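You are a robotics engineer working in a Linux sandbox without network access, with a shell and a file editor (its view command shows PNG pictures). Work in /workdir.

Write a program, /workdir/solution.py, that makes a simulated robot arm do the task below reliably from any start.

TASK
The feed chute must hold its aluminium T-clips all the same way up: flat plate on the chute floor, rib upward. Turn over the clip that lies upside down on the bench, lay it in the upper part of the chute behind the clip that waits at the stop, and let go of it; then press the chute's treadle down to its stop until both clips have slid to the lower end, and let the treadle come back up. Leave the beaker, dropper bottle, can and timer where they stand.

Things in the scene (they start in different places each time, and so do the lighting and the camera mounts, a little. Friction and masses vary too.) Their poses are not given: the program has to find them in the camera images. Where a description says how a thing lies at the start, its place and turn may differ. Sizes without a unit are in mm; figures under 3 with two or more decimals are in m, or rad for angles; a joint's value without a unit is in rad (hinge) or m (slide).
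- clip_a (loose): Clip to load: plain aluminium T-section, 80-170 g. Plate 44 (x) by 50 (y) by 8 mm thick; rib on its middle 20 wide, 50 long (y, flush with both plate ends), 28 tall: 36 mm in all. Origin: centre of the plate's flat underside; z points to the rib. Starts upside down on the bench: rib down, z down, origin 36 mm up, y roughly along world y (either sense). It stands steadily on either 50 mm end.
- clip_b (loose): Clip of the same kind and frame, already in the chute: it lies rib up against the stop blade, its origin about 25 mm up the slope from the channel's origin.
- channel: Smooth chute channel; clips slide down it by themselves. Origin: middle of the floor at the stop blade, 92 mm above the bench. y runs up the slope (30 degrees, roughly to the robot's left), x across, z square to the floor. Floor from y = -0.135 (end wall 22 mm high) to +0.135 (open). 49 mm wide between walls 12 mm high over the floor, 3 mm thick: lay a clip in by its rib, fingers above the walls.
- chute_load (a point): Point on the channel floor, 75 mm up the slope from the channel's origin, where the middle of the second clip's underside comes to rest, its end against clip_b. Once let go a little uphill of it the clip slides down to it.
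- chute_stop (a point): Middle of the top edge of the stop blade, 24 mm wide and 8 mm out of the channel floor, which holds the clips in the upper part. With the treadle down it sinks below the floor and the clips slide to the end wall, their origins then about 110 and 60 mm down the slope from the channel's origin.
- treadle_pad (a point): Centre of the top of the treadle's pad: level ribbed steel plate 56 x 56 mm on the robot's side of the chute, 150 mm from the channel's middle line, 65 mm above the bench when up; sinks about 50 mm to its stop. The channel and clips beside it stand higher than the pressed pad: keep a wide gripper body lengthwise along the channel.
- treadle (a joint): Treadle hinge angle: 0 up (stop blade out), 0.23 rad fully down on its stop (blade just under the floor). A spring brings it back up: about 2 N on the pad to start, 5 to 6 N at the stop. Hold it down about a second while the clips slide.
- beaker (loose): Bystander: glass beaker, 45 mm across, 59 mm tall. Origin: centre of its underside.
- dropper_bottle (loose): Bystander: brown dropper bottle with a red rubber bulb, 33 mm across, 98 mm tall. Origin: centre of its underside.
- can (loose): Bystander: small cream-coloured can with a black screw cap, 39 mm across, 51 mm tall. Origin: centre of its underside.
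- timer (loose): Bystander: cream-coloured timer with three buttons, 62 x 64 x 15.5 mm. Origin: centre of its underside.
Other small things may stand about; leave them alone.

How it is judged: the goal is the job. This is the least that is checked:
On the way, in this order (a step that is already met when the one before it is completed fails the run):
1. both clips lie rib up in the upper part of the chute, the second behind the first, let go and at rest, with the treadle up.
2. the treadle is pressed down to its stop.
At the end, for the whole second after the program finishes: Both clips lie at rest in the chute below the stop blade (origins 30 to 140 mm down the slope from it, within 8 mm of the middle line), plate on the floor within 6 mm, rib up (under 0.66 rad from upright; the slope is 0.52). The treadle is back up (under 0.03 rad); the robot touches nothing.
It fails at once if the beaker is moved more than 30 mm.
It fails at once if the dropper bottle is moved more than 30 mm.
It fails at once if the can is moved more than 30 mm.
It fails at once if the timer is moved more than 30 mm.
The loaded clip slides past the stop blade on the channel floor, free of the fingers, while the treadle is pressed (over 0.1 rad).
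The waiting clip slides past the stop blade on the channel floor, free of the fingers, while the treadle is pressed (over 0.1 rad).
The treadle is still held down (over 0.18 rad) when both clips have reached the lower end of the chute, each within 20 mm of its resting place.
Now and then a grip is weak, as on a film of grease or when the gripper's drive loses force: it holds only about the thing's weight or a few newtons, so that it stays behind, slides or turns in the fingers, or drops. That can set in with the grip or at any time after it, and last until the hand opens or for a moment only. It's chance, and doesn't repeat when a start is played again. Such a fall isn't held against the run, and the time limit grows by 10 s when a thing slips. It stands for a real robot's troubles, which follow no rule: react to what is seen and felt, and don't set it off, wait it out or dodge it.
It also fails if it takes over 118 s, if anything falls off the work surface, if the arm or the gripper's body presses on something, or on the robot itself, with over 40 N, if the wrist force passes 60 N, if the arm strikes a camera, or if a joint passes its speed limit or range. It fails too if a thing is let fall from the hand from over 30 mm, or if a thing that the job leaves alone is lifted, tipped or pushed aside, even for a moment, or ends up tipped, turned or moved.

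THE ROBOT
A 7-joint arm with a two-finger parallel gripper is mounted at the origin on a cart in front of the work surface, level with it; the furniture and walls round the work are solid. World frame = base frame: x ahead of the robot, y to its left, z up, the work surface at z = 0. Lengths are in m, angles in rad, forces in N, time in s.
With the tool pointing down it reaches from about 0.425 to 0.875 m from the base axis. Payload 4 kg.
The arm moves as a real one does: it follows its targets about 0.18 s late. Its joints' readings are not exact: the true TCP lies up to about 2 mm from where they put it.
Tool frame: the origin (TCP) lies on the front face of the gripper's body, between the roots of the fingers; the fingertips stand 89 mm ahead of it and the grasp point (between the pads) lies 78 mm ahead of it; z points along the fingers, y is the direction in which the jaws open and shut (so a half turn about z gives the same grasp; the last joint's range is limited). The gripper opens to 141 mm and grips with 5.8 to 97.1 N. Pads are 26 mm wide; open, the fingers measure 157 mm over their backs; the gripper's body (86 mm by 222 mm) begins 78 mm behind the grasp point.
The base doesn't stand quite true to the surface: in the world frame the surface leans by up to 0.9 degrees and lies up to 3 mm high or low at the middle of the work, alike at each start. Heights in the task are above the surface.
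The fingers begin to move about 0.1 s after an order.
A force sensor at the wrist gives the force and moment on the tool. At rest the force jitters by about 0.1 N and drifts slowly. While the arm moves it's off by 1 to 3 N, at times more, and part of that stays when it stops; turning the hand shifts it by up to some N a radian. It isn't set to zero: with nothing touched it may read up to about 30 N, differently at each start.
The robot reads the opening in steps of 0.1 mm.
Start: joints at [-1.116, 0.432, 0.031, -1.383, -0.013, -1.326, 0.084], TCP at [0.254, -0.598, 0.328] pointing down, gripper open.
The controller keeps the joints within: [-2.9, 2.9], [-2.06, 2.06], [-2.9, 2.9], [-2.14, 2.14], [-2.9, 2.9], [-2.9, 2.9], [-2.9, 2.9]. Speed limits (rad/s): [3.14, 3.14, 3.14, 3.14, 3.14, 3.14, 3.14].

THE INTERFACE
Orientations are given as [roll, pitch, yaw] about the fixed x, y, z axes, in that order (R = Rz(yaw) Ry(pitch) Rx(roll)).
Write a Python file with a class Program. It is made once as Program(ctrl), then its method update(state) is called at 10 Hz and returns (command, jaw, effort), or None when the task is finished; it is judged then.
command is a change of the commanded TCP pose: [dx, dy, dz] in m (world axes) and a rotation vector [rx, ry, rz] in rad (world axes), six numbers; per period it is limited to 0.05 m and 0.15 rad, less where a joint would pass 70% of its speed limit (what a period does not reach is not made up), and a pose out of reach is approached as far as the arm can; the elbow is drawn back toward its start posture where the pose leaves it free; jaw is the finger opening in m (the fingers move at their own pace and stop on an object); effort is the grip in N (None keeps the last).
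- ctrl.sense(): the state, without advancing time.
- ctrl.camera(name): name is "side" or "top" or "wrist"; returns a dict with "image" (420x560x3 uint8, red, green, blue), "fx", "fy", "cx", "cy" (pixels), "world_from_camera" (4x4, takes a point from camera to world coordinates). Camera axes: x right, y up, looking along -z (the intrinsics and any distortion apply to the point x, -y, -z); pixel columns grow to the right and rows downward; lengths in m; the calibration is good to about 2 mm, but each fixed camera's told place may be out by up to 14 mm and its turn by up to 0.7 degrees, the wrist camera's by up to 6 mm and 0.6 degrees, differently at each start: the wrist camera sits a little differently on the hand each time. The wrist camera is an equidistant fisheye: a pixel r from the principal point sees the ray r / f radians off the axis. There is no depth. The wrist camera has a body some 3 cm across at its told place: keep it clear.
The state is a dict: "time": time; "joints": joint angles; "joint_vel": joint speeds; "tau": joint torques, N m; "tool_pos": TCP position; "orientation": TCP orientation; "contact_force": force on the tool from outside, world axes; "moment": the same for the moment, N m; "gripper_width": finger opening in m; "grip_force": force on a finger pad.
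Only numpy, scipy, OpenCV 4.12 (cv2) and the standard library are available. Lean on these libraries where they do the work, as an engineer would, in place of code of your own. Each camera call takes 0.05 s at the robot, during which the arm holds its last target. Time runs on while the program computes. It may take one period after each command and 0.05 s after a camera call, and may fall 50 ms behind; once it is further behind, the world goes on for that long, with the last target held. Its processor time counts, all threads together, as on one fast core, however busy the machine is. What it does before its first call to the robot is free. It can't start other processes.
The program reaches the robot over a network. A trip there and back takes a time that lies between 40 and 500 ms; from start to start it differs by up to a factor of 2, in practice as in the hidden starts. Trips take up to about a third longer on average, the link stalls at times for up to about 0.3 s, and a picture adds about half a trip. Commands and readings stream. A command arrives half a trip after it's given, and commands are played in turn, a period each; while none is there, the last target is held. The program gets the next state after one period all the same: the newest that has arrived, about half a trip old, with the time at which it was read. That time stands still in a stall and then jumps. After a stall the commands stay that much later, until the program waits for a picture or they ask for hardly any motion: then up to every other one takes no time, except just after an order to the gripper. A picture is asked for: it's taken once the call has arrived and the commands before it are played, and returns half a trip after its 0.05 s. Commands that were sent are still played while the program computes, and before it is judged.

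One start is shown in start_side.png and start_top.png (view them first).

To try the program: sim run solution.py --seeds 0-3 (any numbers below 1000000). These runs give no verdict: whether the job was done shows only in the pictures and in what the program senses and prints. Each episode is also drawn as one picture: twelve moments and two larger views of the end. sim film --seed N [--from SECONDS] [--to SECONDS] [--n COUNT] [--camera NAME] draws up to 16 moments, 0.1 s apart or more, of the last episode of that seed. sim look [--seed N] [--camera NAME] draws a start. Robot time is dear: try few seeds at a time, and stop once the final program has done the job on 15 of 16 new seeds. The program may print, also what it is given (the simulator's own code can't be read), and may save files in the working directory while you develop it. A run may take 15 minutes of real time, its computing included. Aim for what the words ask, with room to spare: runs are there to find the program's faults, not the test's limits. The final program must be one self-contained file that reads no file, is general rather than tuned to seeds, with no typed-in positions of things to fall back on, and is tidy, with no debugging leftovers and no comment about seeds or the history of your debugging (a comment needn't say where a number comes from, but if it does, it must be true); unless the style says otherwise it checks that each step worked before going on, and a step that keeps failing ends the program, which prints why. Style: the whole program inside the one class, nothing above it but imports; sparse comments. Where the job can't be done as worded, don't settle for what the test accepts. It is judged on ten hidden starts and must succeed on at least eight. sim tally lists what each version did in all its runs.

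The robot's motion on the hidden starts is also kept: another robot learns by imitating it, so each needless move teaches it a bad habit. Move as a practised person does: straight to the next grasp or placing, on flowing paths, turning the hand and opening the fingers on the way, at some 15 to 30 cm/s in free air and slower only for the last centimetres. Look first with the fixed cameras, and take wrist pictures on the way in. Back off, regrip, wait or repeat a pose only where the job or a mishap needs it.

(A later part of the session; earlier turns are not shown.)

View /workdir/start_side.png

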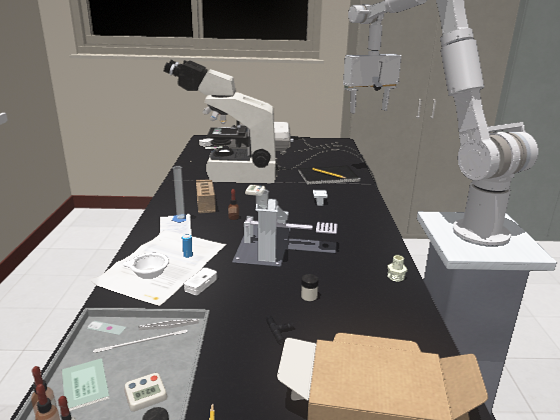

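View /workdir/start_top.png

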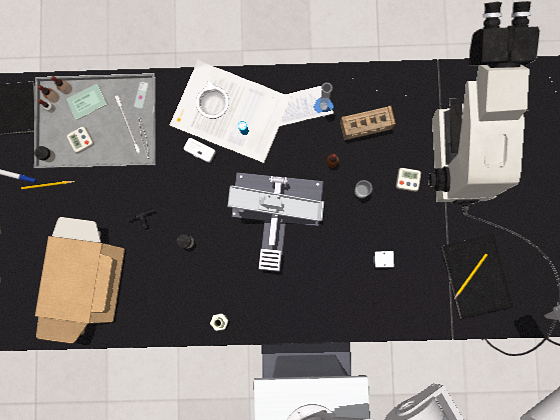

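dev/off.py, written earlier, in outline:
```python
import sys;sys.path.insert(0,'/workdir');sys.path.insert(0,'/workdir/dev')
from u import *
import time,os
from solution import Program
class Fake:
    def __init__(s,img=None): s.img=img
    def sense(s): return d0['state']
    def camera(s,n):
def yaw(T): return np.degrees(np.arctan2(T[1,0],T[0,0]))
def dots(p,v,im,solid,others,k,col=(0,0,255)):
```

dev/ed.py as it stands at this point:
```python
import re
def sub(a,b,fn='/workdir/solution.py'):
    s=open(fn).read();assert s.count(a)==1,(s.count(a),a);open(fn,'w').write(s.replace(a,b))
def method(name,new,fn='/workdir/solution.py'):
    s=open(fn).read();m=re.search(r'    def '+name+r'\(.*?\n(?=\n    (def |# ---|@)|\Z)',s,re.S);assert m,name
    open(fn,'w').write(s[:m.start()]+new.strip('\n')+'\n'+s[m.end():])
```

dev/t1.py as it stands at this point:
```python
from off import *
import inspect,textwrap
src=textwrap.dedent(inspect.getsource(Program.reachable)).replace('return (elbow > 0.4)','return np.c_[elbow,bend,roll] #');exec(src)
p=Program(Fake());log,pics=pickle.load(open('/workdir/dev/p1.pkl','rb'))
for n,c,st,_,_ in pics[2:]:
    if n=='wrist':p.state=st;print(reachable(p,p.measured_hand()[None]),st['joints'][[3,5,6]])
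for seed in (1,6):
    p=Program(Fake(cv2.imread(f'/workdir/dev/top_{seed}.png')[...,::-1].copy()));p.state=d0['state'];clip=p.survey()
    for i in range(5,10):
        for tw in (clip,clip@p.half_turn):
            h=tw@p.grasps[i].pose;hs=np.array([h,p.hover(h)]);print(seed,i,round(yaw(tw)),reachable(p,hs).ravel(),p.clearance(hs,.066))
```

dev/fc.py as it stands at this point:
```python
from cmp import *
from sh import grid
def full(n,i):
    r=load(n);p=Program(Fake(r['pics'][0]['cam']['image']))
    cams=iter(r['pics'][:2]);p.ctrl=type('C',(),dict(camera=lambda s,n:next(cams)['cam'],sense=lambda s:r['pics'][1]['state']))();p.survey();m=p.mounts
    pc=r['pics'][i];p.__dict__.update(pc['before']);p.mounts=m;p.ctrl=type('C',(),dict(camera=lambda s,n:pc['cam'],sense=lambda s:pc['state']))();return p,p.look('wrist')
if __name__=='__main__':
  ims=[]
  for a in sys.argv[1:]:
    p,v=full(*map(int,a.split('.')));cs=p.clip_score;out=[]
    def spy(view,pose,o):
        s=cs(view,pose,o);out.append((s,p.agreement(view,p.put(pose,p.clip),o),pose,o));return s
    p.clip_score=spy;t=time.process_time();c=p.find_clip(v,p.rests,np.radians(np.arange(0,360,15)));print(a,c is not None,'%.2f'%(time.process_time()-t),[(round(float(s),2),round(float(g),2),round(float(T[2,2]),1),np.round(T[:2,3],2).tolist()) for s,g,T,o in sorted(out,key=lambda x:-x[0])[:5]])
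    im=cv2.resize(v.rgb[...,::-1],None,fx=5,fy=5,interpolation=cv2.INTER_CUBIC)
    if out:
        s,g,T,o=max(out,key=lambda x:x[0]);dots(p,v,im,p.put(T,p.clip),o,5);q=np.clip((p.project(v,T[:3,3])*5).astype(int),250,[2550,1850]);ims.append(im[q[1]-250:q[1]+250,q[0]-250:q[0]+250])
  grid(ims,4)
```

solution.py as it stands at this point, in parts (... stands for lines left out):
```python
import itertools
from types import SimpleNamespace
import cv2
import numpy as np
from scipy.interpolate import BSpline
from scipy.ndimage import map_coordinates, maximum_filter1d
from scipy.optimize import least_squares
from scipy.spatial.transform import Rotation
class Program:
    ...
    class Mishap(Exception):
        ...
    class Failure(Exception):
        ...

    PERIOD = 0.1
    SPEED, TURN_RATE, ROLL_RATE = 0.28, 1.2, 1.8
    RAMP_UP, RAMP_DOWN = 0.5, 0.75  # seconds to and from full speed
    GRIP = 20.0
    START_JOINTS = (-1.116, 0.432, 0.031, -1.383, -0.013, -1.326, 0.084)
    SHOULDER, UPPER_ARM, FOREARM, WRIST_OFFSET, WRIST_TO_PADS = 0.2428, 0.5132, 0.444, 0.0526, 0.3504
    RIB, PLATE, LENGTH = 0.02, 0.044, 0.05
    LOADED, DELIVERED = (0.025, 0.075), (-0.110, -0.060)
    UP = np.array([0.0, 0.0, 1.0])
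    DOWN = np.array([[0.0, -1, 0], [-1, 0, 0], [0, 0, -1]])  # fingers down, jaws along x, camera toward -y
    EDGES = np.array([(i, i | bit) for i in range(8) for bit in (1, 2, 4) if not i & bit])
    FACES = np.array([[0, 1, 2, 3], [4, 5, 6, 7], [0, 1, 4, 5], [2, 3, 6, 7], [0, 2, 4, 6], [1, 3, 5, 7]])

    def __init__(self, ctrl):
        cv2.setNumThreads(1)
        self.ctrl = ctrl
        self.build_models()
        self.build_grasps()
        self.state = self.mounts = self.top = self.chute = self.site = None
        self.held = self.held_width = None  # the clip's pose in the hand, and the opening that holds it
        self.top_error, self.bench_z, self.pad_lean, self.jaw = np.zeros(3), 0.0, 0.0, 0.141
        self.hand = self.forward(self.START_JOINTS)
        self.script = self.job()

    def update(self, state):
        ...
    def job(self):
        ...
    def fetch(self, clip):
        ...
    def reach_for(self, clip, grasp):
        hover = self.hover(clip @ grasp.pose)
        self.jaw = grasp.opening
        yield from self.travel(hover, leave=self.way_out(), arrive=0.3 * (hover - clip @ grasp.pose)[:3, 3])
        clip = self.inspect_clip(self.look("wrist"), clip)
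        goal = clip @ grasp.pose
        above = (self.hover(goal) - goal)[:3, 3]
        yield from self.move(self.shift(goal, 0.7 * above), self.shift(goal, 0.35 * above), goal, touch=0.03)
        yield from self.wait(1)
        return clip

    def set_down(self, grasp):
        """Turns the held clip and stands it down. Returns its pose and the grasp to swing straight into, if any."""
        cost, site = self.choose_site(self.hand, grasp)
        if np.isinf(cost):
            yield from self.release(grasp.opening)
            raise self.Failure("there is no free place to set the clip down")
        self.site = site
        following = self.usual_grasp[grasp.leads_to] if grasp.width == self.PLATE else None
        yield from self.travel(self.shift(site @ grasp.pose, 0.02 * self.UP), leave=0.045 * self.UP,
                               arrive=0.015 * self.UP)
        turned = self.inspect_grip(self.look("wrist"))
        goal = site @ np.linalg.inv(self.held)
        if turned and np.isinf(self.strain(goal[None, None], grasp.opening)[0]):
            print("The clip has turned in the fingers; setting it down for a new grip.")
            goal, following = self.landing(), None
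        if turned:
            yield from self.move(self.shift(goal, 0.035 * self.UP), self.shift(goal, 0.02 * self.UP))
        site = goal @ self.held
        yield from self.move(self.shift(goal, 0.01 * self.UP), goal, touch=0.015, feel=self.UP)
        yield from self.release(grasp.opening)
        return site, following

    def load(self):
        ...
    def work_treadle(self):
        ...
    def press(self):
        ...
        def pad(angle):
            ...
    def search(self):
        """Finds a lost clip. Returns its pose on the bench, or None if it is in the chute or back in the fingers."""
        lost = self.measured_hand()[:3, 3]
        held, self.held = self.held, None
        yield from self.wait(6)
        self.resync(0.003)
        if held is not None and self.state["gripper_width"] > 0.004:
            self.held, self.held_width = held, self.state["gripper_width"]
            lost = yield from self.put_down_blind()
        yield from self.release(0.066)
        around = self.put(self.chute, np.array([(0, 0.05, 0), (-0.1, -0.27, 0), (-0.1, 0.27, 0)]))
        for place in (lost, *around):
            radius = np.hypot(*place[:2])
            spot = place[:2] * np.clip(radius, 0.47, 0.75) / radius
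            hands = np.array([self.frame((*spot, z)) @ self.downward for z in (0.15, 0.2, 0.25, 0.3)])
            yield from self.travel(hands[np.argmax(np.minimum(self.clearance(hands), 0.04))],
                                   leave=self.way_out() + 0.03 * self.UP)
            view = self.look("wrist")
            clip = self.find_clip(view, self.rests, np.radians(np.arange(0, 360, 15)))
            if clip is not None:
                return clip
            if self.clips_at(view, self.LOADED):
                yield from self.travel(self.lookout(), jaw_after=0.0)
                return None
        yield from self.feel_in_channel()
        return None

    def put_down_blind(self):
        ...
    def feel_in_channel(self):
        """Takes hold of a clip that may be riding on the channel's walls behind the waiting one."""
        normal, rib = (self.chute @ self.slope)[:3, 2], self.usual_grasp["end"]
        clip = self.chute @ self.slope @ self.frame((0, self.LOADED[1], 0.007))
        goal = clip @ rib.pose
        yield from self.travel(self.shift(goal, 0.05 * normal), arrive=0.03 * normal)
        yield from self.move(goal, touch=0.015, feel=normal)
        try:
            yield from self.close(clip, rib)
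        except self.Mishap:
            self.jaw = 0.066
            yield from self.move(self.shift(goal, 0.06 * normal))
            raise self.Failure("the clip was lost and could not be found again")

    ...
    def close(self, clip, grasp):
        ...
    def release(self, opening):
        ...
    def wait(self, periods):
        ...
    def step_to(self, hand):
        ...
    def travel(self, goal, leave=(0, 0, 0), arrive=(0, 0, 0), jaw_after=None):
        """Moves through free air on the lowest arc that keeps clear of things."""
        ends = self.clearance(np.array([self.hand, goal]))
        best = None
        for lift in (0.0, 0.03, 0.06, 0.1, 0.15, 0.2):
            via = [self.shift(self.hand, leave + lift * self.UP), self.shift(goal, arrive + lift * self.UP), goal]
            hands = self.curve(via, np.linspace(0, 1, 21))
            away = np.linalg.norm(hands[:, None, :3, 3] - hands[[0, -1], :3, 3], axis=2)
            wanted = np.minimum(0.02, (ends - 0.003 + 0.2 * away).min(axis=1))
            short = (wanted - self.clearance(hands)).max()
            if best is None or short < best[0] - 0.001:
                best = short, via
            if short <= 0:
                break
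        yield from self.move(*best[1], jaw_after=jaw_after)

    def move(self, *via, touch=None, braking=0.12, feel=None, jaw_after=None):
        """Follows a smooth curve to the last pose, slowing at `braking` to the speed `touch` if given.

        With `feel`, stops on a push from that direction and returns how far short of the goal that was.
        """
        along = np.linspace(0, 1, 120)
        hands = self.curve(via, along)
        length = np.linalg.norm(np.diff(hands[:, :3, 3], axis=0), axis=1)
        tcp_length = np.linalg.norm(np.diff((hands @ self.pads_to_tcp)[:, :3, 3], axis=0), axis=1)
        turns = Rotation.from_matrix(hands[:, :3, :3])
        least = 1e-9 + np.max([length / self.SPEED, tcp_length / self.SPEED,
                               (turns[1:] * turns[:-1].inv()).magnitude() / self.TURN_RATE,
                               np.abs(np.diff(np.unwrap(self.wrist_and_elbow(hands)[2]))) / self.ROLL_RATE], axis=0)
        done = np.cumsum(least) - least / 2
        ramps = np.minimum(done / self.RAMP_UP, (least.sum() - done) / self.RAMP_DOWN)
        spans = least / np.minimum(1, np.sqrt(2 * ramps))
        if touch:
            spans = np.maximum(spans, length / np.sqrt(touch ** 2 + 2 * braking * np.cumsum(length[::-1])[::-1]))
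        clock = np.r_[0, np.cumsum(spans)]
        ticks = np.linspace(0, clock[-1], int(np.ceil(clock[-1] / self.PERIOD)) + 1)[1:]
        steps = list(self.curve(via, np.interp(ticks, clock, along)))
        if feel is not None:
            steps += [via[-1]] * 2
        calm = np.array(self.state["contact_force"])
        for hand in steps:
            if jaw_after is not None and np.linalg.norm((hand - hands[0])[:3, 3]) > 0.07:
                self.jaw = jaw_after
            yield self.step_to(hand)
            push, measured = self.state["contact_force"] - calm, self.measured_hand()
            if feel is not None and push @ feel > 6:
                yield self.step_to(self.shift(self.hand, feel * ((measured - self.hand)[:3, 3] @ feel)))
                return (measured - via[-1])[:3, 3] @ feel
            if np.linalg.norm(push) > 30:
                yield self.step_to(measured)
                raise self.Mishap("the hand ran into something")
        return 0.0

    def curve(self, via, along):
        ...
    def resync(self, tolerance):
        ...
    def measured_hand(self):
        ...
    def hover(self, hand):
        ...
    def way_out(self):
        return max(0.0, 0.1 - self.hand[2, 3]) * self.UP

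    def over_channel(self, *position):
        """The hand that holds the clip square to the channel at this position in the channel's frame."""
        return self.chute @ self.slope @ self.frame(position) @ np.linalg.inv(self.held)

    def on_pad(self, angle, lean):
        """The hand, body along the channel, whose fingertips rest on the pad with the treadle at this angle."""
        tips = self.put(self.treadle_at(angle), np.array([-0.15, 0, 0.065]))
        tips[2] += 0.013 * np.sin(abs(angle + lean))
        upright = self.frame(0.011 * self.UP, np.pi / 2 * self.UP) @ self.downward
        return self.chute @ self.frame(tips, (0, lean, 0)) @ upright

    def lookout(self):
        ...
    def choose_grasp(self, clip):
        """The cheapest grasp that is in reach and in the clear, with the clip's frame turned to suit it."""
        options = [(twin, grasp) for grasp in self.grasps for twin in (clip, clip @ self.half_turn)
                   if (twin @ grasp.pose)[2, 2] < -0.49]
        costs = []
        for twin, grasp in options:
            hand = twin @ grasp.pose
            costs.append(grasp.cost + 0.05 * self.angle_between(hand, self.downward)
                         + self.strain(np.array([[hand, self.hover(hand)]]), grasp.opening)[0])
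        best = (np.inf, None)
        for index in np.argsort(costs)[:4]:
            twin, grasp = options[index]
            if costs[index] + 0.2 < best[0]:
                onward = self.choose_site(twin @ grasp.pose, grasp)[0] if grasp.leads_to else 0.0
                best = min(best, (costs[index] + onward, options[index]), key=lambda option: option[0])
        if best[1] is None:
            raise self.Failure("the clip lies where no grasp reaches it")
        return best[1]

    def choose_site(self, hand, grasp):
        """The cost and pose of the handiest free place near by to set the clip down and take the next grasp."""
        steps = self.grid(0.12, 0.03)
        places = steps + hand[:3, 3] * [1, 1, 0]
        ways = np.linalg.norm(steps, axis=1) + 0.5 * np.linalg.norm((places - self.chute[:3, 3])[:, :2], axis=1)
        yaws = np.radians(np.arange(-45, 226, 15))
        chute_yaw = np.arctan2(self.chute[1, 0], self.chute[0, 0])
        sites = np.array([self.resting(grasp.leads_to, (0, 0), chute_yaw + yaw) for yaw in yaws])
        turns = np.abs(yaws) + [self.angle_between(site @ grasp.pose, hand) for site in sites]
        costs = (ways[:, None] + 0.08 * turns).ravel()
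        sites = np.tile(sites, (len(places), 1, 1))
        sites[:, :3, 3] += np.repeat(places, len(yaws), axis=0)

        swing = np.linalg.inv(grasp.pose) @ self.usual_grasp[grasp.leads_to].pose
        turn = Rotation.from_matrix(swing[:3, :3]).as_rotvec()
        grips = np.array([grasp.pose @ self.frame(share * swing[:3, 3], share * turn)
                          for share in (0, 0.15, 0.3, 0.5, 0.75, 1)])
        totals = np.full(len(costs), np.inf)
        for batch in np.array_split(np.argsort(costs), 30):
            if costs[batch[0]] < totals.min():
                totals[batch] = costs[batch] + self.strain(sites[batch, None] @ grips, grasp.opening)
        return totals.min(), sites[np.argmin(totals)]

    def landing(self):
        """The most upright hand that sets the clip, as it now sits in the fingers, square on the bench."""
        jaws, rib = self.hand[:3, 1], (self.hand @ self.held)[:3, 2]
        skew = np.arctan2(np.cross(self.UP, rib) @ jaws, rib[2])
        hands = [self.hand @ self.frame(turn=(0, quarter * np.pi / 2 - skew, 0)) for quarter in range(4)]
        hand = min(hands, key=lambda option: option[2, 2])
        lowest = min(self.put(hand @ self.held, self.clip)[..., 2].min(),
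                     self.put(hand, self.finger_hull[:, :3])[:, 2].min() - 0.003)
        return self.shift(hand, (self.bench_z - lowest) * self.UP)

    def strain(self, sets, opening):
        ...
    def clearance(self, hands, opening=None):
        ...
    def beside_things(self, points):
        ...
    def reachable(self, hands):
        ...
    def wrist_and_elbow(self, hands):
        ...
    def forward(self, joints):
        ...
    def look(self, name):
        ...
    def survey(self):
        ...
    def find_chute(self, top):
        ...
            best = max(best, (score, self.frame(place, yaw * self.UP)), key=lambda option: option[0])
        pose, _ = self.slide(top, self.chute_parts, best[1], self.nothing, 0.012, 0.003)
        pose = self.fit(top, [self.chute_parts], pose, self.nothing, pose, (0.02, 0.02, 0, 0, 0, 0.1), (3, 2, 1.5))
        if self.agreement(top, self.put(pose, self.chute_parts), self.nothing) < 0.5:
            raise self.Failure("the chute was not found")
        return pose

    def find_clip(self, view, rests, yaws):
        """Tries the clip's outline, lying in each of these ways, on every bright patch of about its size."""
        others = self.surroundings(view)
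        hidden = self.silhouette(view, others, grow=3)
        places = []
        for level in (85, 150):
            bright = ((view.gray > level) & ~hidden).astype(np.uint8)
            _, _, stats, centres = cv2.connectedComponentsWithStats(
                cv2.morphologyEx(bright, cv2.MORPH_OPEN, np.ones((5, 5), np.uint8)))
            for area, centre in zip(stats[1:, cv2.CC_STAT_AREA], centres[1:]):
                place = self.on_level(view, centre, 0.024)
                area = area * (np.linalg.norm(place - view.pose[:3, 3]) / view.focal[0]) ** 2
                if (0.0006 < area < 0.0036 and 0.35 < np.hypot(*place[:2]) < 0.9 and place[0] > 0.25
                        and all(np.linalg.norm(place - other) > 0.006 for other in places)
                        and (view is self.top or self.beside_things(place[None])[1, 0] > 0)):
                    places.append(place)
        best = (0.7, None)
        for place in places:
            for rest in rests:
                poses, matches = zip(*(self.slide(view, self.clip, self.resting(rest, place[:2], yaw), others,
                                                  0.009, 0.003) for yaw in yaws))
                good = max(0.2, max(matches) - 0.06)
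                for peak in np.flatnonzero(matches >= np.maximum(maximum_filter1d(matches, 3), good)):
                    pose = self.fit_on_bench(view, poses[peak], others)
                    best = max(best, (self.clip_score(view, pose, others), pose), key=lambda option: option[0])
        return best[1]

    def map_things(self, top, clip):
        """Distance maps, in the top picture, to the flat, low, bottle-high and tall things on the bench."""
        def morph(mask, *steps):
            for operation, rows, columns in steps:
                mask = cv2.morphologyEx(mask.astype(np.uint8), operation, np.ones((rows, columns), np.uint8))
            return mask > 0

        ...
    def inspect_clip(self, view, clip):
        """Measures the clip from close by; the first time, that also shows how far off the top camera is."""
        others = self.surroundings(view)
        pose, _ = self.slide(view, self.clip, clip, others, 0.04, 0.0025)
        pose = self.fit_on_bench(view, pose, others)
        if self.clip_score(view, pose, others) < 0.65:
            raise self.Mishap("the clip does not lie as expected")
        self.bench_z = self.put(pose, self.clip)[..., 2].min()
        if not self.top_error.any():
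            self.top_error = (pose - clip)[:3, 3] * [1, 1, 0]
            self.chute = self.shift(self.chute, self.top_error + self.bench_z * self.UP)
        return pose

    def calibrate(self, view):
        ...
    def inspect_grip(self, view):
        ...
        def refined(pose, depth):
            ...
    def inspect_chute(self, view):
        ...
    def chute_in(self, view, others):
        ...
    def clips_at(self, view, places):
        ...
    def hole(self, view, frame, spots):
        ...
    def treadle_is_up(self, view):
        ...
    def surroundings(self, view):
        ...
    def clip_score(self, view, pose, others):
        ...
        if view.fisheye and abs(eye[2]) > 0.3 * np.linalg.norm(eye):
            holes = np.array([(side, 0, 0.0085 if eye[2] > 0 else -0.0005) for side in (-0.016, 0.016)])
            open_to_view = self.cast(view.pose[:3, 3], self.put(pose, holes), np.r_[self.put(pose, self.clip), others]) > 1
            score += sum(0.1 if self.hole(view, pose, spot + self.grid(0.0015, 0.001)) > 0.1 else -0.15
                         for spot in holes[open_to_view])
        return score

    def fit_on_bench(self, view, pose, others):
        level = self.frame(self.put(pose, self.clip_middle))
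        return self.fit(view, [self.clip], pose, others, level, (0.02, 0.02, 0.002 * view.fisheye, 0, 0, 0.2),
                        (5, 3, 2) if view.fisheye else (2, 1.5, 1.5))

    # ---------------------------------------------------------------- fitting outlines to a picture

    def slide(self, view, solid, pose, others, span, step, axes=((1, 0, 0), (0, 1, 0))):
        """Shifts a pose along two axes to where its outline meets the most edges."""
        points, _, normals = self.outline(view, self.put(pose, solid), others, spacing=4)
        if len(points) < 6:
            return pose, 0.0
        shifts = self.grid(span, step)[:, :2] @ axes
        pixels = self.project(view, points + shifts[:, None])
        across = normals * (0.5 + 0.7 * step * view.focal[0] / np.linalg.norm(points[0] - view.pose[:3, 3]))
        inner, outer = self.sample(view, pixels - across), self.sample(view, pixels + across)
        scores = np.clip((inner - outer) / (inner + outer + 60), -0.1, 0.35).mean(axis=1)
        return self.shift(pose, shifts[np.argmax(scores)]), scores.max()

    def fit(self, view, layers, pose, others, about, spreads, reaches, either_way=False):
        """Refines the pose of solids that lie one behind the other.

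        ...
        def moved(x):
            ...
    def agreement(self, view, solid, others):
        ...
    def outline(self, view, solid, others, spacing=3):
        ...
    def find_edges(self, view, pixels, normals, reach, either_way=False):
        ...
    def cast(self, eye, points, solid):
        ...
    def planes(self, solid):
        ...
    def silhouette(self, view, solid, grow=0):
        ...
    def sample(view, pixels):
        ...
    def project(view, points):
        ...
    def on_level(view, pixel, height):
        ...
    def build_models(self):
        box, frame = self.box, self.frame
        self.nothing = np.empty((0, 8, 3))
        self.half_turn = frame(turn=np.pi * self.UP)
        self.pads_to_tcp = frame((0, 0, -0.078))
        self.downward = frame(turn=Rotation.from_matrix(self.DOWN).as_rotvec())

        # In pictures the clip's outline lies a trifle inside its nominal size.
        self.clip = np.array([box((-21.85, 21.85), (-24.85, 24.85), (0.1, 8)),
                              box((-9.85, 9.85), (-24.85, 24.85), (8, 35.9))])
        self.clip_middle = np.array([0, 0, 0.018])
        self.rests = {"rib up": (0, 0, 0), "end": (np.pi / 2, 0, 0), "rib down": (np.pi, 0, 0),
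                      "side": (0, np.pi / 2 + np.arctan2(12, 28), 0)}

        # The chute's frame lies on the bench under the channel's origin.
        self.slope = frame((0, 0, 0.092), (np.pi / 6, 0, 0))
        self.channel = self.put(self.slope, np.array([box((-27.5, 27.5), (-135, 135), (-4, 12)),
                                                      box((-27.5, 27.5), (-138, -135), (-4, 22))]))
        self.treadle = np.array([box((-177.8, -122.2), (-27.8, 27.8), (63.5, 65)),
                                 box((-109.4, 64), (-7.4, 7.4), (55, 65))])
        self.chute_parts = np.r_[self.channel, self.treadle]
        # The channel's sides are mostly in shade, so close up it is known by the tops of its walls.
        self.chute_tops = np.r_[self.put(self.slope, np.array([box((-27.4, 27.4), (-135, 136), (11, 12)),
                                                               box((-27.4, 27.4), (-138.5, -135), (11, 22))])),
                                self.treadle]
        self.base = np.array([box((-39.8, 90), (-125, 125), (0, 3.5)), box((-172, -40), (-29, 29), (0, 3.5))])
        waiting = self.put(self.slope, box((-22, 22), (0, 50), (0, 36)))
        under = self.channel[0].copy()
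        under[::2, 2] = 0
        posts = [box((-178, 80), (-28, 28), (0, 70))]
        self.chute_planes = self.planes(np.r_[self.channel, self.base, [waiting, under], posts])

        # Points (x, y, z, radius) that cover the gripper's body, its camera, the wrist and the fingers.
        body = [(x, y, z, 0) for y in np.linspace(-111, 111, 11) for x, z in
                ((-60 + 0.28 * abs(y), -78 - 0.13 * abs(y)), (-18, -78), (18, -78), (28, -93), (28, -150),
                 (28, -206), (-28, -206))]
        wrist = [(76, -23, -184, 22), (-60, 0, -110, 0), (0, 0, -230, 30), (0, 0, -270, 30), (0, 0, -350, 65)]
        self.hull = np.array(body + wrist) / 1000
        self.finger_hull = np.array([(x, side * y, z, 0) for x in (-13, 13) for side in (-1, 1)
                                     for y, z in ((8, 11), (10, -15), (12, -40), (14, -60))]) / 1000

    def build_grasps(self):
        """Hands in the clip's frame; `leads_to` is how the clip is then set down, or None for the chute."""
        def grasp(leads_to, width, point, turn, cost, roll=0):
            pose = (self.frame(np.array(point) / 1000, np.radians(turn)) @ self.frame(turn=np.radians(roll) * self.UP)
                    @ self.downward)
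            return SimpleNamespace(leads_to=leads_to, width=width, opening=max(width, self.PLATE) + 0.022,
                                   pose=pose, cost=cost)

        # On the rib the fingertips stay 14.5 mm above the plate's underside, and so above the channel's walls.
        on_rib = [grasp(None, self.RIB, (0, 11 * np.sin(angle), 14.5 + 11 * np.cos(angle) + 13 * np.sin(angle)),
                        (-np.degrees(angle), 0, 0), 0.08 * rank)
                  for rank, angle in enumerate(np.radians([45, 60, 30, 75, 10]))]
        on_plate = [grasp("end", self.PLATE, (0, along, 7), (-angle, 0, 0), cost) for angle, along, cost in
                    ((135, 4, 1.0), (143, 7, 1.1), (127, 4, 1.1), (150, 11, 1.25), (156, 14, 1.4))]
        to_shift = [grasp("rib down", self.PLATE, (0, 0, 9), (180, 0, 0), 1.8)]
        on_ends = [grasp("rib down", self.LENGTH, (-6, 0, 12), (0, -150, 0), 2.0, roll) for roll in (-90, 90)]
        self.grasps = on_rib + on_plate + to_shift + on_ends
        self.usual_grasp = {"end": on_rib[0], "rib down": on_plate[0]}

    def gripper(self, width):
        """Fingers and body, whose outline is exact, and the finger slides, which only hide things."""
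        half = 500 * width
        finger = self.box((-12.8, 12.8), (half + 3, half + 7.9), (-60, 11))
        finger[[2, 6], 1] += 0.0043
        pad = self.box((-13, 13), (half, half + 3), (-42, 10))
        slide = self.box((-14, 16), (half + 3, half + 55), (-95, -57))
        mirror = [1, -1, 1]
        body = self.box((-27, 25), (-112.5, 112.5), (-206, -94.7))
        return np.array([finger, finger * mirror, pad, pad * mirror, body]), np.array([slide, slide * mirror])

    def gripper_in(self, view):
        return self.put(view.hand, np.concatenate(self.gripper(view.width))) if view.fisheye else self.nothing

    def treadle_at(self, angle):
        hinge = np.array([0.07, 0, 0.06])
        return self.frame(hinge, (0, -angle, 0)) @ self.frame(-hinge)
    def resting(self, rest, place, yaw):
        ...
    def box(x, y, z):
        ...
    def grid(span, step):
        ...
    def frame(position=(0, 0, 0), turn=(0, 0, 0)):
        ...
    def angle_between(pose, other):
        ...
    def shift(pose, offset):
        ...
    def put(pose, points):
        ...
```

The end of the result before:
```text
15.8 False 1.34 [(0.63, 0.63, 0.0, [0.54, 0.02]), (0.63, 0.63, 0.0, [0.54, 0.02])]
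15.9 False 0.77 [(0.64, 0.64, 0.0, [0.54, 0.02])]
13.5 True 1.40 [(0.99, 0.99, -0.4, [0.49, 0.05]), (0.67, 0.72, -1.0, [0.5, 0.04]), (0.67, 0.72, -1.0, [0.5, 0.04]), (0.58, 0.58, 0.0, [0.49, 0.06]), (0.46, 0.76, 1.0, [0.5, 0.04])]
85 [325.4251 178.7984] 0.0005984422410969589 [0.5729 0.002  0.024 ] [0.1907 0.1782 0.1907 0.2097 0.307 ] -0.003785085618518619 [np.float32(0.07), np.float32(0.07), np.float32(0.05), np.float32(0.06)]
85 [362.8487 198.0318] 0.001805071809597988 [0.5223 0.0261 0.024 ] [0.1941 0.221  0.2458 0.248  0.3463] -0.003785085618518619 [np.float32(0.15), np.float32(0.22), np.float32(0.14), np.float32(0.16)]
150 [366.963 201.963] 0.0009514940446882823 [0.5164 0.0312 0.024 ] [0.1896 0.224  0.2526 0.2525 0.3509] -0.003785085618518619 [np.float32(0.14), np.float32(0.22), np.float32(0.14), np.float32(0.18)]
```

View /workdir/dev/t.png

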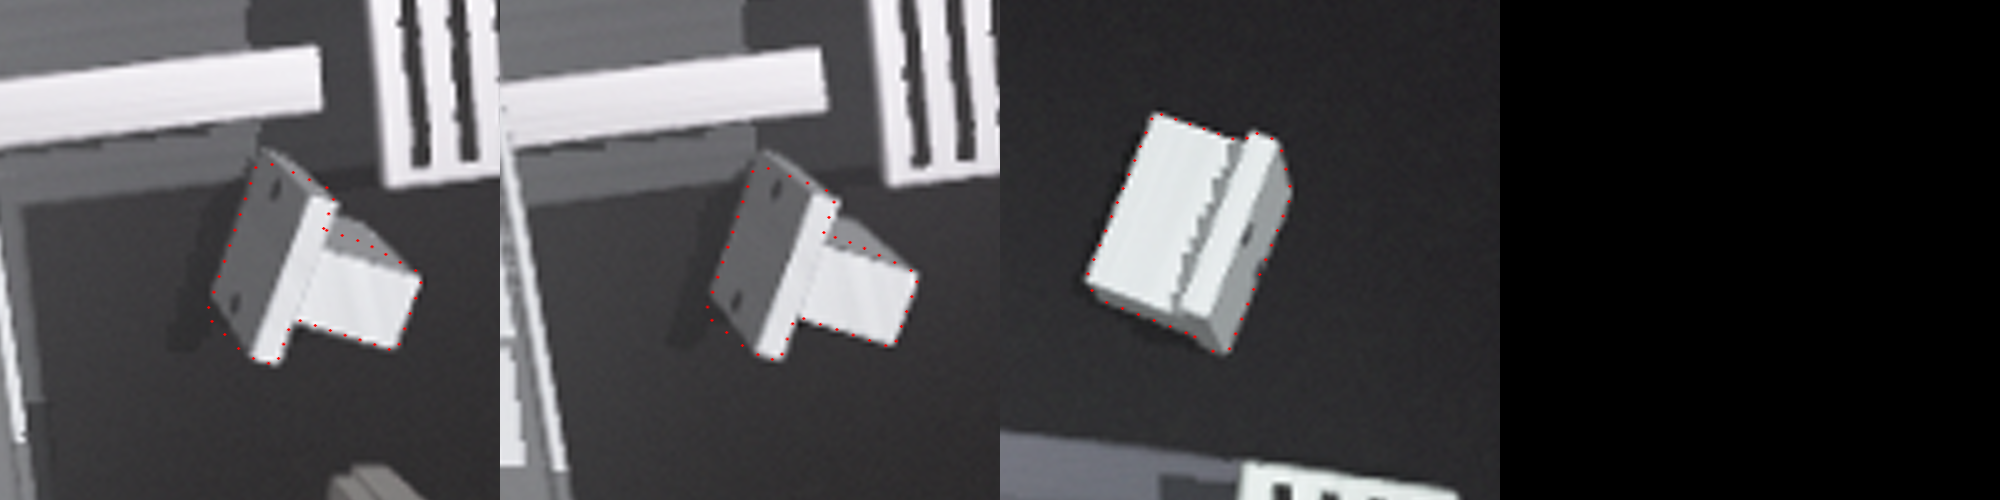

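```bash
cd /workdir/dev; export OMP_NUM_THREADS=1; cat > cov.py <<'E'
from off import *
from collections import Counter
rng=np.random.default_rng(0);res=Counter();tot=Counter();tm=[]
for seed in (0,3,7,11,13,14):
    p=Program(Fake(cv2.imread(f'/workdir/dev/top_{seed}.png')[...,::-1].copy()));p.state=d0['state'];p.survey()
    for k in range(48):
        rest=list(p.rests)[k%4];x=rng.uniform(-.17,-.07);y=rng.choice([-1,1])*rng.uniform(.055,.17);pl=p.put(p.chute,np.array([x,y,0]))
        if p.beside_things(pl[None])[1,0]<.035:continue
        key=(rest,'up' if y>0 else 'down');tot[key]+=1;t=time.process_time()
        try:p.choose_grasp(p.resting(rest,pl[:2],rng.uniform(0,6.28)));res[key]+=1
        except p.Failure:pass
        tm.append(time.process_time()-t)
print({k:f'{res[k]}/{tot[k]}' for k in sorted(tot)},sum(res.values())/sum(tot.values()),max(tm))
E
python3 cov.py; cat > e12.py <<'E'
from ed import *
method('fit_on_bench','''
    def fit_on_bench(self, view, pose, others):
        """Score and pose of a clip that lies flat or, failing that, with a corner on the chute's base."""
        def refined(pose, rise, tilt, reaches):
            level = self.frame(self.put(pose, self.clip_middle))
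            pose = self.fit(view, [self.clip], pose, others, level, (0.02, 0.02, rise, tilt, tilt, 0.2), reaches)
            return self.clip_score(view, pose, others), pose

        if not view.fisheye:
            return refined(pose, 0, 0, (2, 1.5, 1.5))
        score, pose = refined(pose, 0.002, 0, (5, 3, 2))
        if 0.35 < score < 0.85:
            tilted_score, tilted = refined(pose, 0.001, 0.04, (4, 3, 2))
            if tilted_score - 0.1 > score and self.angle_between(tilted, pose) < 0.25:
                return tilted_score - 0.1, tilted
        return score, pose
''')
sub('''                    pose = self.fit_on_bench(view, poses[peak], others)
                    best = max(best, (self.clip_score(view, pose, others), pose), key=lambda option: option[0])
''','''                    best = max(best, self.fit_on_bench(view, poses[peak], others), key=lambda option: option[0])
''')
sub("good = max(0.2, max(matches) - 0.06)","good = max(0.17 if view.fisheye else 0.22, max(matches) - 0.06)")
sub('''        pose = self.fit_on_bench(view, pose, others)
        if self.clip_score(view, pose, others) < 0.65:''','''        score, pose = self.fit_on_bench(view, pose, others)
        if score < 0.65:''')
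sub('''        posts = [box((-178, 80), (-28, 28), (0, 70))]
''','''        posts = [box((-178, -122), (-28, 28), (0, 65)), box((-122, 60), (-9, 9), (0, 66)),
                 box((55, 85), (-22, 22), (0, 72))]
''')
method('build_grasps','''
    def build_grasps(self):
        """Hands in the clip's frame; `leads_to` is how the clip is then set down, or None for the chute."""
        def grasp(leads_to, width, point, turn, cost, roll=0):
            pose = (self.frame(np.array(point) / 1000, np.radians(turn)) @ self.frame(turn=np.radians(roll) * self.UP)
                    @ self.downward)
            return SimpleNamespace(leads_to=leads_to, width=width, opening=max(width, self.PLATE) + 0.022,
                                   pose=pose, cost=cost)

        def on_rib(leads_to, angle, cost, roll=0):
            # The fingertips stay 14.5 mm above the plate's underside, and so above the channel's walls.
            sin, cos = np.sin(np.radians(angle)), np.cos(np.radians(angle))
            return grasp(leads_to, self.RIB, (0, 11 * sin, 14.5 + 11 * cos + 13 * sin), (-angle, 0, 0), cost, roll)

        to_load = [on_rib(None, angle, 0.08 * rank) for rank, angle in enumerate((45, 60, 30, 75, 10))]
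        to_stand = [grasp("end", self.PLATE, (0, along, 7), (-angle, 0, 0), cost) for angle, along, cost in
                    ((135, 4, 1.0), (143, 7, 1.1), (127, 4, 1.1), (150, 11, 1.25), (156, 14, 1.4))]
        # These only shift the clip out of a tight place, or turn it off its side.
        to_shift = [grasp("rib down", self.PLATE, (0, 0, 9), (180, 0, 0), 1.8),
                    grasp("rib down", self.LENGTH, (0, 0, 9), (180, 0, 0), 2.1, 90),
                    grasp("rib up", self.LENGTH, (0, 0, 24), (0, 0, 0), 1.9, 90)]
        for roll in (0, 180):
            to_shift += [on_rib("end", angle, 1.8, roll) for angle in (90, 65)]
            to_shift += [grasp("end", self.HEIGHT, (0, 10, 18), (-90, 0, 0), 2.0, roll + 90)]
            to_shift += [grasp(rest, self.LENGTH, (-6, 0, 12), (0, -angle, 0), cost, roll + 90) for rest, angle, cost in
                         (("rib down", 150, 2.0), ("rib down", 130, 2.2), ("side", 113, 3.0), ("side", 85, 3.1))]
        roomy = to_load + to_stand + to_shift
        self.grasps = roomy + [SimpleNamespace(**{**vars(one), "opening": one.opening - 0.011, "cost": one.cost + 0.3})
                               for one in roomy]
        self.usual_grasp = {"end": to_load[0], "rib up": to_load[0], "rib down": to_stand[0], "side": to_shift[6]}
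''')
sub("RIB, PLATE, LENGTH = 0.02, 0.044, 0.05","RIB, HEIGHT, PLATE, LENGTH = 0.02, 0.036, 0.044, 0.05")
sub('''        following = self.usual_grasp[grasp.leads_to] if grasp.width == self.PLATE else None
''','''        following = self.swings_into(grasp)
''')
sub('''        swing = np.linalg.inv(grasp.pose) @ self.usual_grasp[grasp.leads_to].pose
''','''        swing = np.linalg.inv(grasp.pose) @ self.usual_grasp[grasp.leads_to].pose
''')
sub('''                          for share in (0, 0.15, 0.3, 0.5, 0.75, 1)])
''','''                          for share in ((0, 0.15, 0.3, 0.5, 0.75, 1) if self.swings_into(grasp) else (0, 1))])
''')
sub('''    def landing(self):''','''    def swings_into(self, grasp):
        """The next grasp, if the open fingers can pivot round the clip straight into it."""
        following = self.usual_grasp[grasp.leads_to]
        return following if following.pose[:3, 1] @ grasp.pose[:3, 1] > 0.99 else None

    def landing(self):''')
sub("self.grid(0.12, 0.03)","self.grid(0.21, 0.03)");sub("np.argsort(costs), 30)","np.argsort(costs), 80)")
sub('''            costs.append(grasp.cost + 0.05 * self.angle_between(hand, self.downward)
                         + self.strain(np.array([[hand, self.hover(hand)]]), grasp.opening)[0])
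''','''            cost = grasp.cost + 0.05 * self.angle_between(hand, self.downward)
            if grasp.leads_to is None and not self.reachable(self.load_place()[None] @ grasp.pose)[0]:
                cost += 2.5
            costs.append(cost + self.strain(np.array([[hand, self.hover(hand)]]), grasp.opening)[0])
''')
sub('''    def on_pad(self''','''    def load_place(self):
        return self.chute @ self.slope @ self.frame((0, self.LOADED[1], 0))

    def on_pad(self''')
sub("clip = self.chute @ self.slope @ self.frame((0, self.LOADED[1], 0.007))","clip = self.shift(self.load_place(), 0.007 * normal)")
E
python3 e12.py; python3 cov.py; sed -i 's/cs=p.clip_score;out=\[\]/cs=p.clip_score;out=[]/' fc.py; python3 fc.py 15.8 15.9 13.5 11.4 11.5 11.6 10.4 12.4 12.6 9.3 15.10 15.11; python3 - <<'E'
from fc import *
for a in ((13,5),(15,8)):
    p,v=full(*a);c=p.find_clip(v,p.rests,np.radians(np.arange(0,360,15)))
    try: c,g=p.choose_grasp(c);print(a,g.leads_to,g.width,g.cost,p.clearance((c@g.pose)[None],g.opening))
    except p.Failure as e:print(a,e)
p=Program(Fake())
for y in (0,.15,.3):
  for x in (.5,.65):
    p.chute=p.frame((x,y,0),(0,0,-.22));print(x,y,[np.round(p.wrist_and_elbow(p.load_place()[None]@g.pose)[2][0],2) for g in p.grasps[:5]])
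E
```

```text
{('end', 'down'): '20/39', ('end', 'up'): '12/28', ('rib down', 'down'): '21/25', ('rib down', 'up'): '29/42', ('rib up', 'down'): '23/38', ('rib up', 'up'): '12/30', ('side', 'down'): '3/29', ('side', 'up'): '6/35'} 0.47368421052631576 1.9280107440000052
{('end', 'down'): '34/39', ('end', 'up'): '21/28', ('rib down', 'down'): '23/25', ('rib down', 'up'): '36/42', ('rib up', 'down'): '29/38', ('rib up', 'up'): '26/30', ('side', 'down'): '23/29', ('side', 'up'): '24/35'} 0.8120300751879699 3.917451617000001
15.8 True 1.15 [(1.09, 0.89, -0.0, [0.54, 0.02]), (1.09, 0.89, -0.0, [0.54, 0.02]), (0.63, 0.63, 0.0, [0.54, 0.02]), (0.63, 0.63, 0.0, [0.54, 0.02]), (0.55, 0.55, -0.4, [0.49, 0.04])]
15.9 True 1.38 [(1.1, 0.9, -0.0, [0.54, 0.02]), (0.64, 0.64, 0.0, [0.54, 0.02]), (0.51, 0.51, -0.4, [0.49, 0.04]), (0.51, 0.51, -0.4, [0.49, 0.04])]
13.5 True 2.08 [(0.99, 0.99, -0.4, [0.49, 0.05]), (0.69, 0.74, -1.0, [0.5, 0.04]), (0.69, 0.74, -1.0, [0.5, 0.04]), (0.67, 0.72, -1.0, [0.5, 0.04]), (0.67, 0.72, -1.0, [0.5, 0.04])]
11.4 True 1.19 [(1.2, 1.0, -0.4, [0.52, -0.22]), (0.59, 0.89, -1.0, [0.5, -0.21]), (0.59, 0.89, -1.0, [0.5, -0.21]), (0.59, 0.89, -1.0, [0.5, -0.21]), (0.59, 0.89, -1.0, [0.5, -0.21])]
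11.5 False 0.77 []
11.6 True 1.04 [(1.2, 1.0, -0.4, [0.52, -0.22]), (0.54, 0.84, 1.0, [0.5, -0.21]), (0.54, 0.84, 1.0, [0.5, -0.21]), (0.53, 0.83, -0.4, [0.49, -0.21]), (0.52, 0.82, -1.0, [0.5, -0.21])]
10.4 True 2.16 [(1.18, 0.98, -1.0, [0.5, -0.15]), (1.18, 0.98, -1.0, [0.5, -0.15]), (0.9, 0.8, 1.0, [0.5, -0.15]), (0.9, 0.8, 1.0, [0.5, -0.15]), (0.57, 0.57, -0.4, [0.63, -0.31])]
12.4 True 1.14 [(0.99, 0.99, 0.0, [0.51, -0.28]), (0.47, 0.47, -0.4, [0.5, -0.27]), (0.47, 0.47, -0.4, [0.5, -0.27]), (0.21, 0.51, -0.4, [0.48, -0.29]), (0.16, 0.46, 1.0, [0.49, -0.28])]
12.6 True 0.93 [(1.2, 1.0, -0.4, [0.55, -0.24]), (0.63, 0.93, -1.0, [0.54, -0.25]), (0.63, 0.93, -1.0, [0.54, -0.25]), (0.61, 0.91, -1.0, [0.53, -0.25]), (0.61, 0.91, -1.0, [0.53, -0.25])]
9.3 True 2.36 [(1.17, 0.97, -1.0, [0.42, -0.24]), (1.17, 0.97, -1.0, [0.42, -0.24]), (0.98, 0.78, 1.0, [0.42, -0.23]), (0.98, 0.78, 1.0, [0.42, -0.23]), (0.67, 0.67, -0.4, [0.41, -0.24])]
15.10 False 0.39 []
15.11 False 0.41 []
(13, 5) side 0.05 3.3 [0.0147]
(15, 8) the clip lies where no grasp reaches it
0.5 0 [np.float64(2.26), np.float64(2.44), np.float64(2.0), np.float64(2.56), np.float64(1.52)]
0.65 0 [np.float64(2.15), np.float64(2.29), np.float64(1.95), np.float64(2.38), np.float64(1.59)]
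0.5 0.15 [np.float64(2.46), np.float64(2.57), np.float64(2.26), np.float64(2.63), np.float64(1.82)]
0.65 0.15 [np.float64(2.32), np.float64(2.4), np.float64(2.16), np.float64(2.43), np.float64(1.82)]
0.5 0.3 [np.float64(2.6), np.float64(2.66), np.float64(2.48), np.float64(2.68), np.float64(2.12)]
0.65 0.3 [np.float64(2.45), np.float64(2.47), np.float64(2.35), np.float64(2.39), np.float64(2.05)]
```

```bash
cd /workdir/dev; export OMP_NUM_THREADS=1; cat > e13.py <<'E'
from ed import *
sub('''            cost = grasp.cost + 0.05 * self.angle_between(hand, self.downward)
            if grasp.leads_to is None and not self.reachable(self.load_place()[None] @ grasp.pose)[0]:
                cost += 2.5
            costs.append(cost + self.strain(np.array([[hand, self.hover(hand)]]), grasp.opening)[0])
''','''            costs.append(grasp.cost + 0.05 * self.angle_between(hand, self.downward)
                         + self.strain(np.array([[hand, self.hover(hand)]]), grasp.opening)[0])
''')
sub('''    def load_place(self):
        return self.chute @ self.slope @ self.frame((0, self.LOADED[1], 0))

''','')
sub("clip = self.shift(self.load_place(), 0.007 * normal)","clip = self.chute @ self.slope @ self.frame((0, self.LOADED[1], 0.007))")
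sub('''        self.grasps = roomy + [SimpleNamespace(**{**vars(one), "opening": one.opening - 0.011, "cost": one.cost + 0.3})
                               for one in roomy]
''','''        tight = [SimpleNamespace(**{**vars(one), "opening": one.width + 0.011, "cost": one.cost + 0.5}) for one in roomy]
        self.grasps = roomy + tight
''')
sub('''        above = (self.hover(goal) - goal)[:3, 3]
''','''        above = (self.hover(goal) - goal)[:3, 3]
        if grasp.opening < grasp.width + 0.015:
            above = 0.1 * self.UP
''')
sub("self.strain(sites[batch, None] @ grips, grasp.opening)","self.strain(sites[batch, None] @ grips, self.OPEN)")
sub("self.strain(goal[None, None], grasp.opening)","self.strain(goal[None, None], self.OPEN)")
sub('''        yield from self.release(grasp.opening)
        return site''','''        yield from self.release(self.OPEN)
        return site''')
sub("yield from self.release(0.066)","yield from self.release(self.OPEN)")
sub("            self.jaw = 0.066\n","            self.jaw = self.OPEN\n")
sub("    LOADED, DELIVERED","    OPEN = 0.066\n    LOADED, DELIVERED")
sub("opening=max(width, self.PLATE) + 0.022,\n                                   pose=pose, cost=cost)","opening=self.OPEN, pose=pose, cost=cost)")
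method('find_clip','''
    def find_clip(self, view, rests, yaws):
        """Tries the clip's outline, lying in each of these ways, on every bright patch of about its size."""
        others, guesses = self.surroundings(view), []
        for place, rest in itertools.product(self.bright_places(view, others), rests):
            poses, matches = zip(*(self.slide(view, self.clip, self.resting(rest, place[:2], yaw), others, 0.009, 0.003)
                                   for yaw in yaws))
            guesses += [(matches[k], poses[k]) for k in np.flatnonzero(matches >= maximum_filter1d(matches, 3))]
        best = (0.7, None)
        for match, pose in sorted(guesses, key=lambda guess: -guess[0])[:12]:
            if match > 0.15 and best[0] < 1.1:
                best = max(best, self.fit_on_bench(view, pose, others), key=lambda option: option[0])
        return best[1]

    def bright_places(self, view, others):
        hidden, places = self.silhouette(view, others, grow=3), []
        for level in (85, 150):
            bright = ((view.gray > level) & ~hidden).astype(np.uint8)
            bright = cv2.morphologyEx(bright, cv2.MORPH_OPEN, np.ones((5, 5), np.uint8))
            _, _, stats, centres = cv2.connectedComponentsWithStats(bright)
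            for pixels, centre in zip(stats[1:, cv2.CC_STAT_AREA], centres[1:]):
                place = self.on_level(view, centre, 0.024)
                area = pixels * (np.linalg.norm(place - view.pose[:3, 3]) / view.focal[0]) ** 2
                if (0.0007 < area < 0.0036 and 0.35 < np.hypot(*place[:2]) < 0.9 and place[0] > 0.25
                        and all(np.linalg.norm(place - other) > 0.006 for other in places)
                        and (view is self.top or self.beside_things(place[None])[0, 0] > 0)):
                    places.append(place)
        return places
''')
sub('''            hands = self.curve(via, np.linspace(0, 1, 21))
''','''            hands = self.curve(via, along)
            elbow = self.wrist_and_elbow(hands)[0]
            if elbow.max() > max(2.07, elbow[0], elbow[-1]):
                outward = hands[np.argmax(elbow), :3, 3] * [1, 1, 0]
                outward *= 0.35 * (elbow.max() - 2.05) / np.linalg.norm(outward)
                via = [self.shift(via[0], outward), self.shift(via[1], outward), goal]
                hands = self.curve(via, along)
''')
sub('''        best = None
        for lift''','''        along, best = np.linspace(0, 1, 21), None
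        for lift''')
sub("on the lowest arc that keeps clear of things.","on the lowest arc that keeps clear of things and of the elbow's limit.")
E
python3 e13.py; python3 cov.py; python3 fc.py 15.8 15.9 13.5 11.4 11.5 11.6 10.4 12.4 12.6 9.3 15.10 15.11 | cut -c1-100; python3 - <<'E'
from fc import *
for a in ((13,5),(15,8)):
    p,v=full(*a);c=p.find_clip(v,p.rests,np.radians(np.arange(0,360,15)))
    try: c,g=p.choose_grasp(c);print(a,g.leads_to,g.width,g.cost,p.clearance((c@g.pose)[None],g.opening))
    except p.Failure as e:print(a,e)
E
python3 dry.py 0 72 > dry.txt; awk '{for(i=1;i<=NF;i++){if($i=="elbow")e=$(i+1);if($i=="room")r=$(i+1);if($i=="cpu")c=$(i+1);if($i=="yaw")y=$(i+1)}; if(e>2.07||r<0.016||c>0.2||y>20||$3~/\[[1-9][0-9]/||NF<10)print}' dry.txt; cut -d' ' -f3 dry.txt | sort | uniq -c
```

```text
{('end', 'down'): '35/39', ('end', 'up'): '21/28', ('rib down', 'down'): '23/25', ('rib down', 'up'): '36/42', ('rib up', 'down'): '29/38', ('rib up', 'up'): '26/30', ('side', 'down'): '23/29', ('side', 'up'): '24/35'} 0.8157894736842105 4.700122788000002
15.8 True 1.43 [(1.09, 0.89, -0.0, [0.54, 0.02]), (1.09, 0.89, -0.0, [0.54, 0.02]), (0.63, 0.63, 0.0
15.9 True 1.44 [(1.1, 0.9, -0.0, [0.54, 0.02]), (0.64, 0.64, 0.0, [0.54, 0.02]), (0.52, 0.52, 0.1, [
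13.5 True 1.34 [(0.99, 0.99, -0.4, [0.49, 0.05]), (0.99, 0.99, -0.4, [0.49, 0.05]), (0.69, 0.74, -1.
11.4 True 0.83 [(1.2, 1.0, -0.4, [0.52, -0.22]), (0.56, 0.86, -0.4, [0.49, -0.21]), (0.55, 0.85, -0.
11.5 False 0.50 [(0.5, 0.5, -0.4, [0.52, 0.07]), (0.5, 0.5, -0.4, [0.52, 0.07])]
11.6 True 0.51 [(1.2, 1.0, -0.4, [0.52, -0.22])]
10.4 True 0.90 [(1.18, 0.98, -1.0, [0.5, -0.15])]
12.4 True 1.52 [(0.99, 0.99, 0.0, [0.51, -0.28]), (0.47, 0.47, -0.4, [0.5, -0.27]), (0.47, 0.47, -0.
12.6 True 0.58 [(1.2, 1.0, -0.4, [0.55, -0.24])]
9.3 True 0.55 [(1.17, 0.97, -1.0, [0.42, -0.24])]
15.10 False 0.45 []
15.11 False 0.01 []
(13, 5) side 0.05 3.0 [0.0123]
(15, 8) the clip lies where no grasp reaches it
1 grasps [10, 5, 0] site yaw  -30 T 22.7 elbow 2.04 bend 0.74..1.47 roll -0.01..2.65 droll 0.17 room 0.031 lean 0.06 cpu 0.06 
4 grasps [6, 0] site yaw  -29 T 21.6 elbow 2.06 bend 0.73..1.49 roll -0.95..2.65 droll 0.17 room 0.030 lean 0.00 cpu 0.22 
11 grasps [8, 0] site yaw  -29 T 19.6 elbow 1.99 bend 0.73..1.53 roll 0.08..2.68 droll 0.18 room 0.021 lean 0.00 cpu 0.33 
14 grasps [5, 0] site yaw  -29 T 20.7 elbow 2.02 bend 0.72..1.32 roll -0.74..2.63 droll 0.17 room 0.017 lean 0.00 cpu 0.42 
18 grasps [10, 5, 0] site yaw    0 T 22.7 elbow 2.03 bend 0.75..1.36 roll 0.09..2.60 droll 0.18 room 0.030 lean 0.06 cpu 0.12 
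26 grasps [8, 0] site yaw  134 T 20.5 elbow 2.03 bend 0.70..1.45 roll -2.66..2.11 droll 0.18 room 0.026 lean 0.12 cpu 0.48 
29 grasps [5, 0] site yaw  -30 T 19.2 elbow 2.04 bend 0.74..1.46 roll 0.08..2.66 droll 0.17 room 0.030 lean 0.14 cpu 0.27 
31 grasps [9, 0] site yaw  -45 T 19.9 elbow 1.99 bend 0.73..1.74 roll 0.08..2.70 droll 0.17 room 0.023 lean 0.00 cpu 0.25 
41 grasps [9, 0] site yaw  150 T 20.4 elbow 2.00 bend 0.61..1.48 roll -2.61..2.15 droll 0.18 room 0.032 lean 0.00 cpu 0.24 
44 grasps [5, 0] site yaw  -29 T 19.5 elbow 2.04 bend 0.79..1.68 roll 0.09..2.57 droll 0.18 room 0.014 lean 0.08 cpu 0.07 
45 grasps [10, 5, 0] site yaw  -30 T 22.8 elbow 2.03 bend 0.72..1.39 roll -0.01..2.63 droll 0.17 room 0.028 lean 0.08 cpu 0.09 
53 grasps [7, 0] site yaw  -14 T 18.7 elbow 2.08 bend 0.59..1.35 roll 0.09..2.57 droll 0.18 room 0.043 lean 0.00 cpu 0.04 
55 grasps [10, 5, 0] site yaw    0 T 22.9 elbow 2.04 bend 0.74..1.45 roll 0.09..2.63 droll 0.18 room 0.047 lean 0.00 cpu 0.08 
56 grasps [5, 0] site yaw  -29 T 21.0 elbow 2.01 bend 0.73..1.32 roll -0.83..2.56 droll 0.18 room 0.015 lean 0.00 cpu 0.15 
59 grasps [5, 0] site yaw  -15 T 19.5 elbow 2.03 bend 0.74..1.52 roll 0.08..2.64 droll 0.17 room 0.022 lean 0.04 cpu 0.30 
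66 grasps [8, 0] site yaw  -29 T 20.0 elbow 1.95 bend 0.75..1.43 roll 0.09..2.69 droll 0.18 room 0.029 lean 0.00 cpu 0.33 
67 grasps [5, 0] site yaw  -15 T 18.9 elbow 2.03 bend 0.78..1.43 roll 0.09..2.57 droll 0.18 room 0.011 lean 0.12 cpu 0.36 
68 grasps [10, 5, 0] site yaw  -14 T 22.8 elbow 1.99 bend 0.73..1.36 roll 0.09..2.65 droll 0.18 room 0.034 lean 0.00 cpu 0.09 
70 grasps [10, 5, 0] site yaw  -30 T 22.4 elbow 2.03 bend 0.74..1.40 roll 0.09..2.66 droll 0.18 room 0.032 lean 0.10 cpu 0.07 
      6 [10,
     47 [5,
      9 [6,
      1 [7,
      6 [8,
      3 [9,
```

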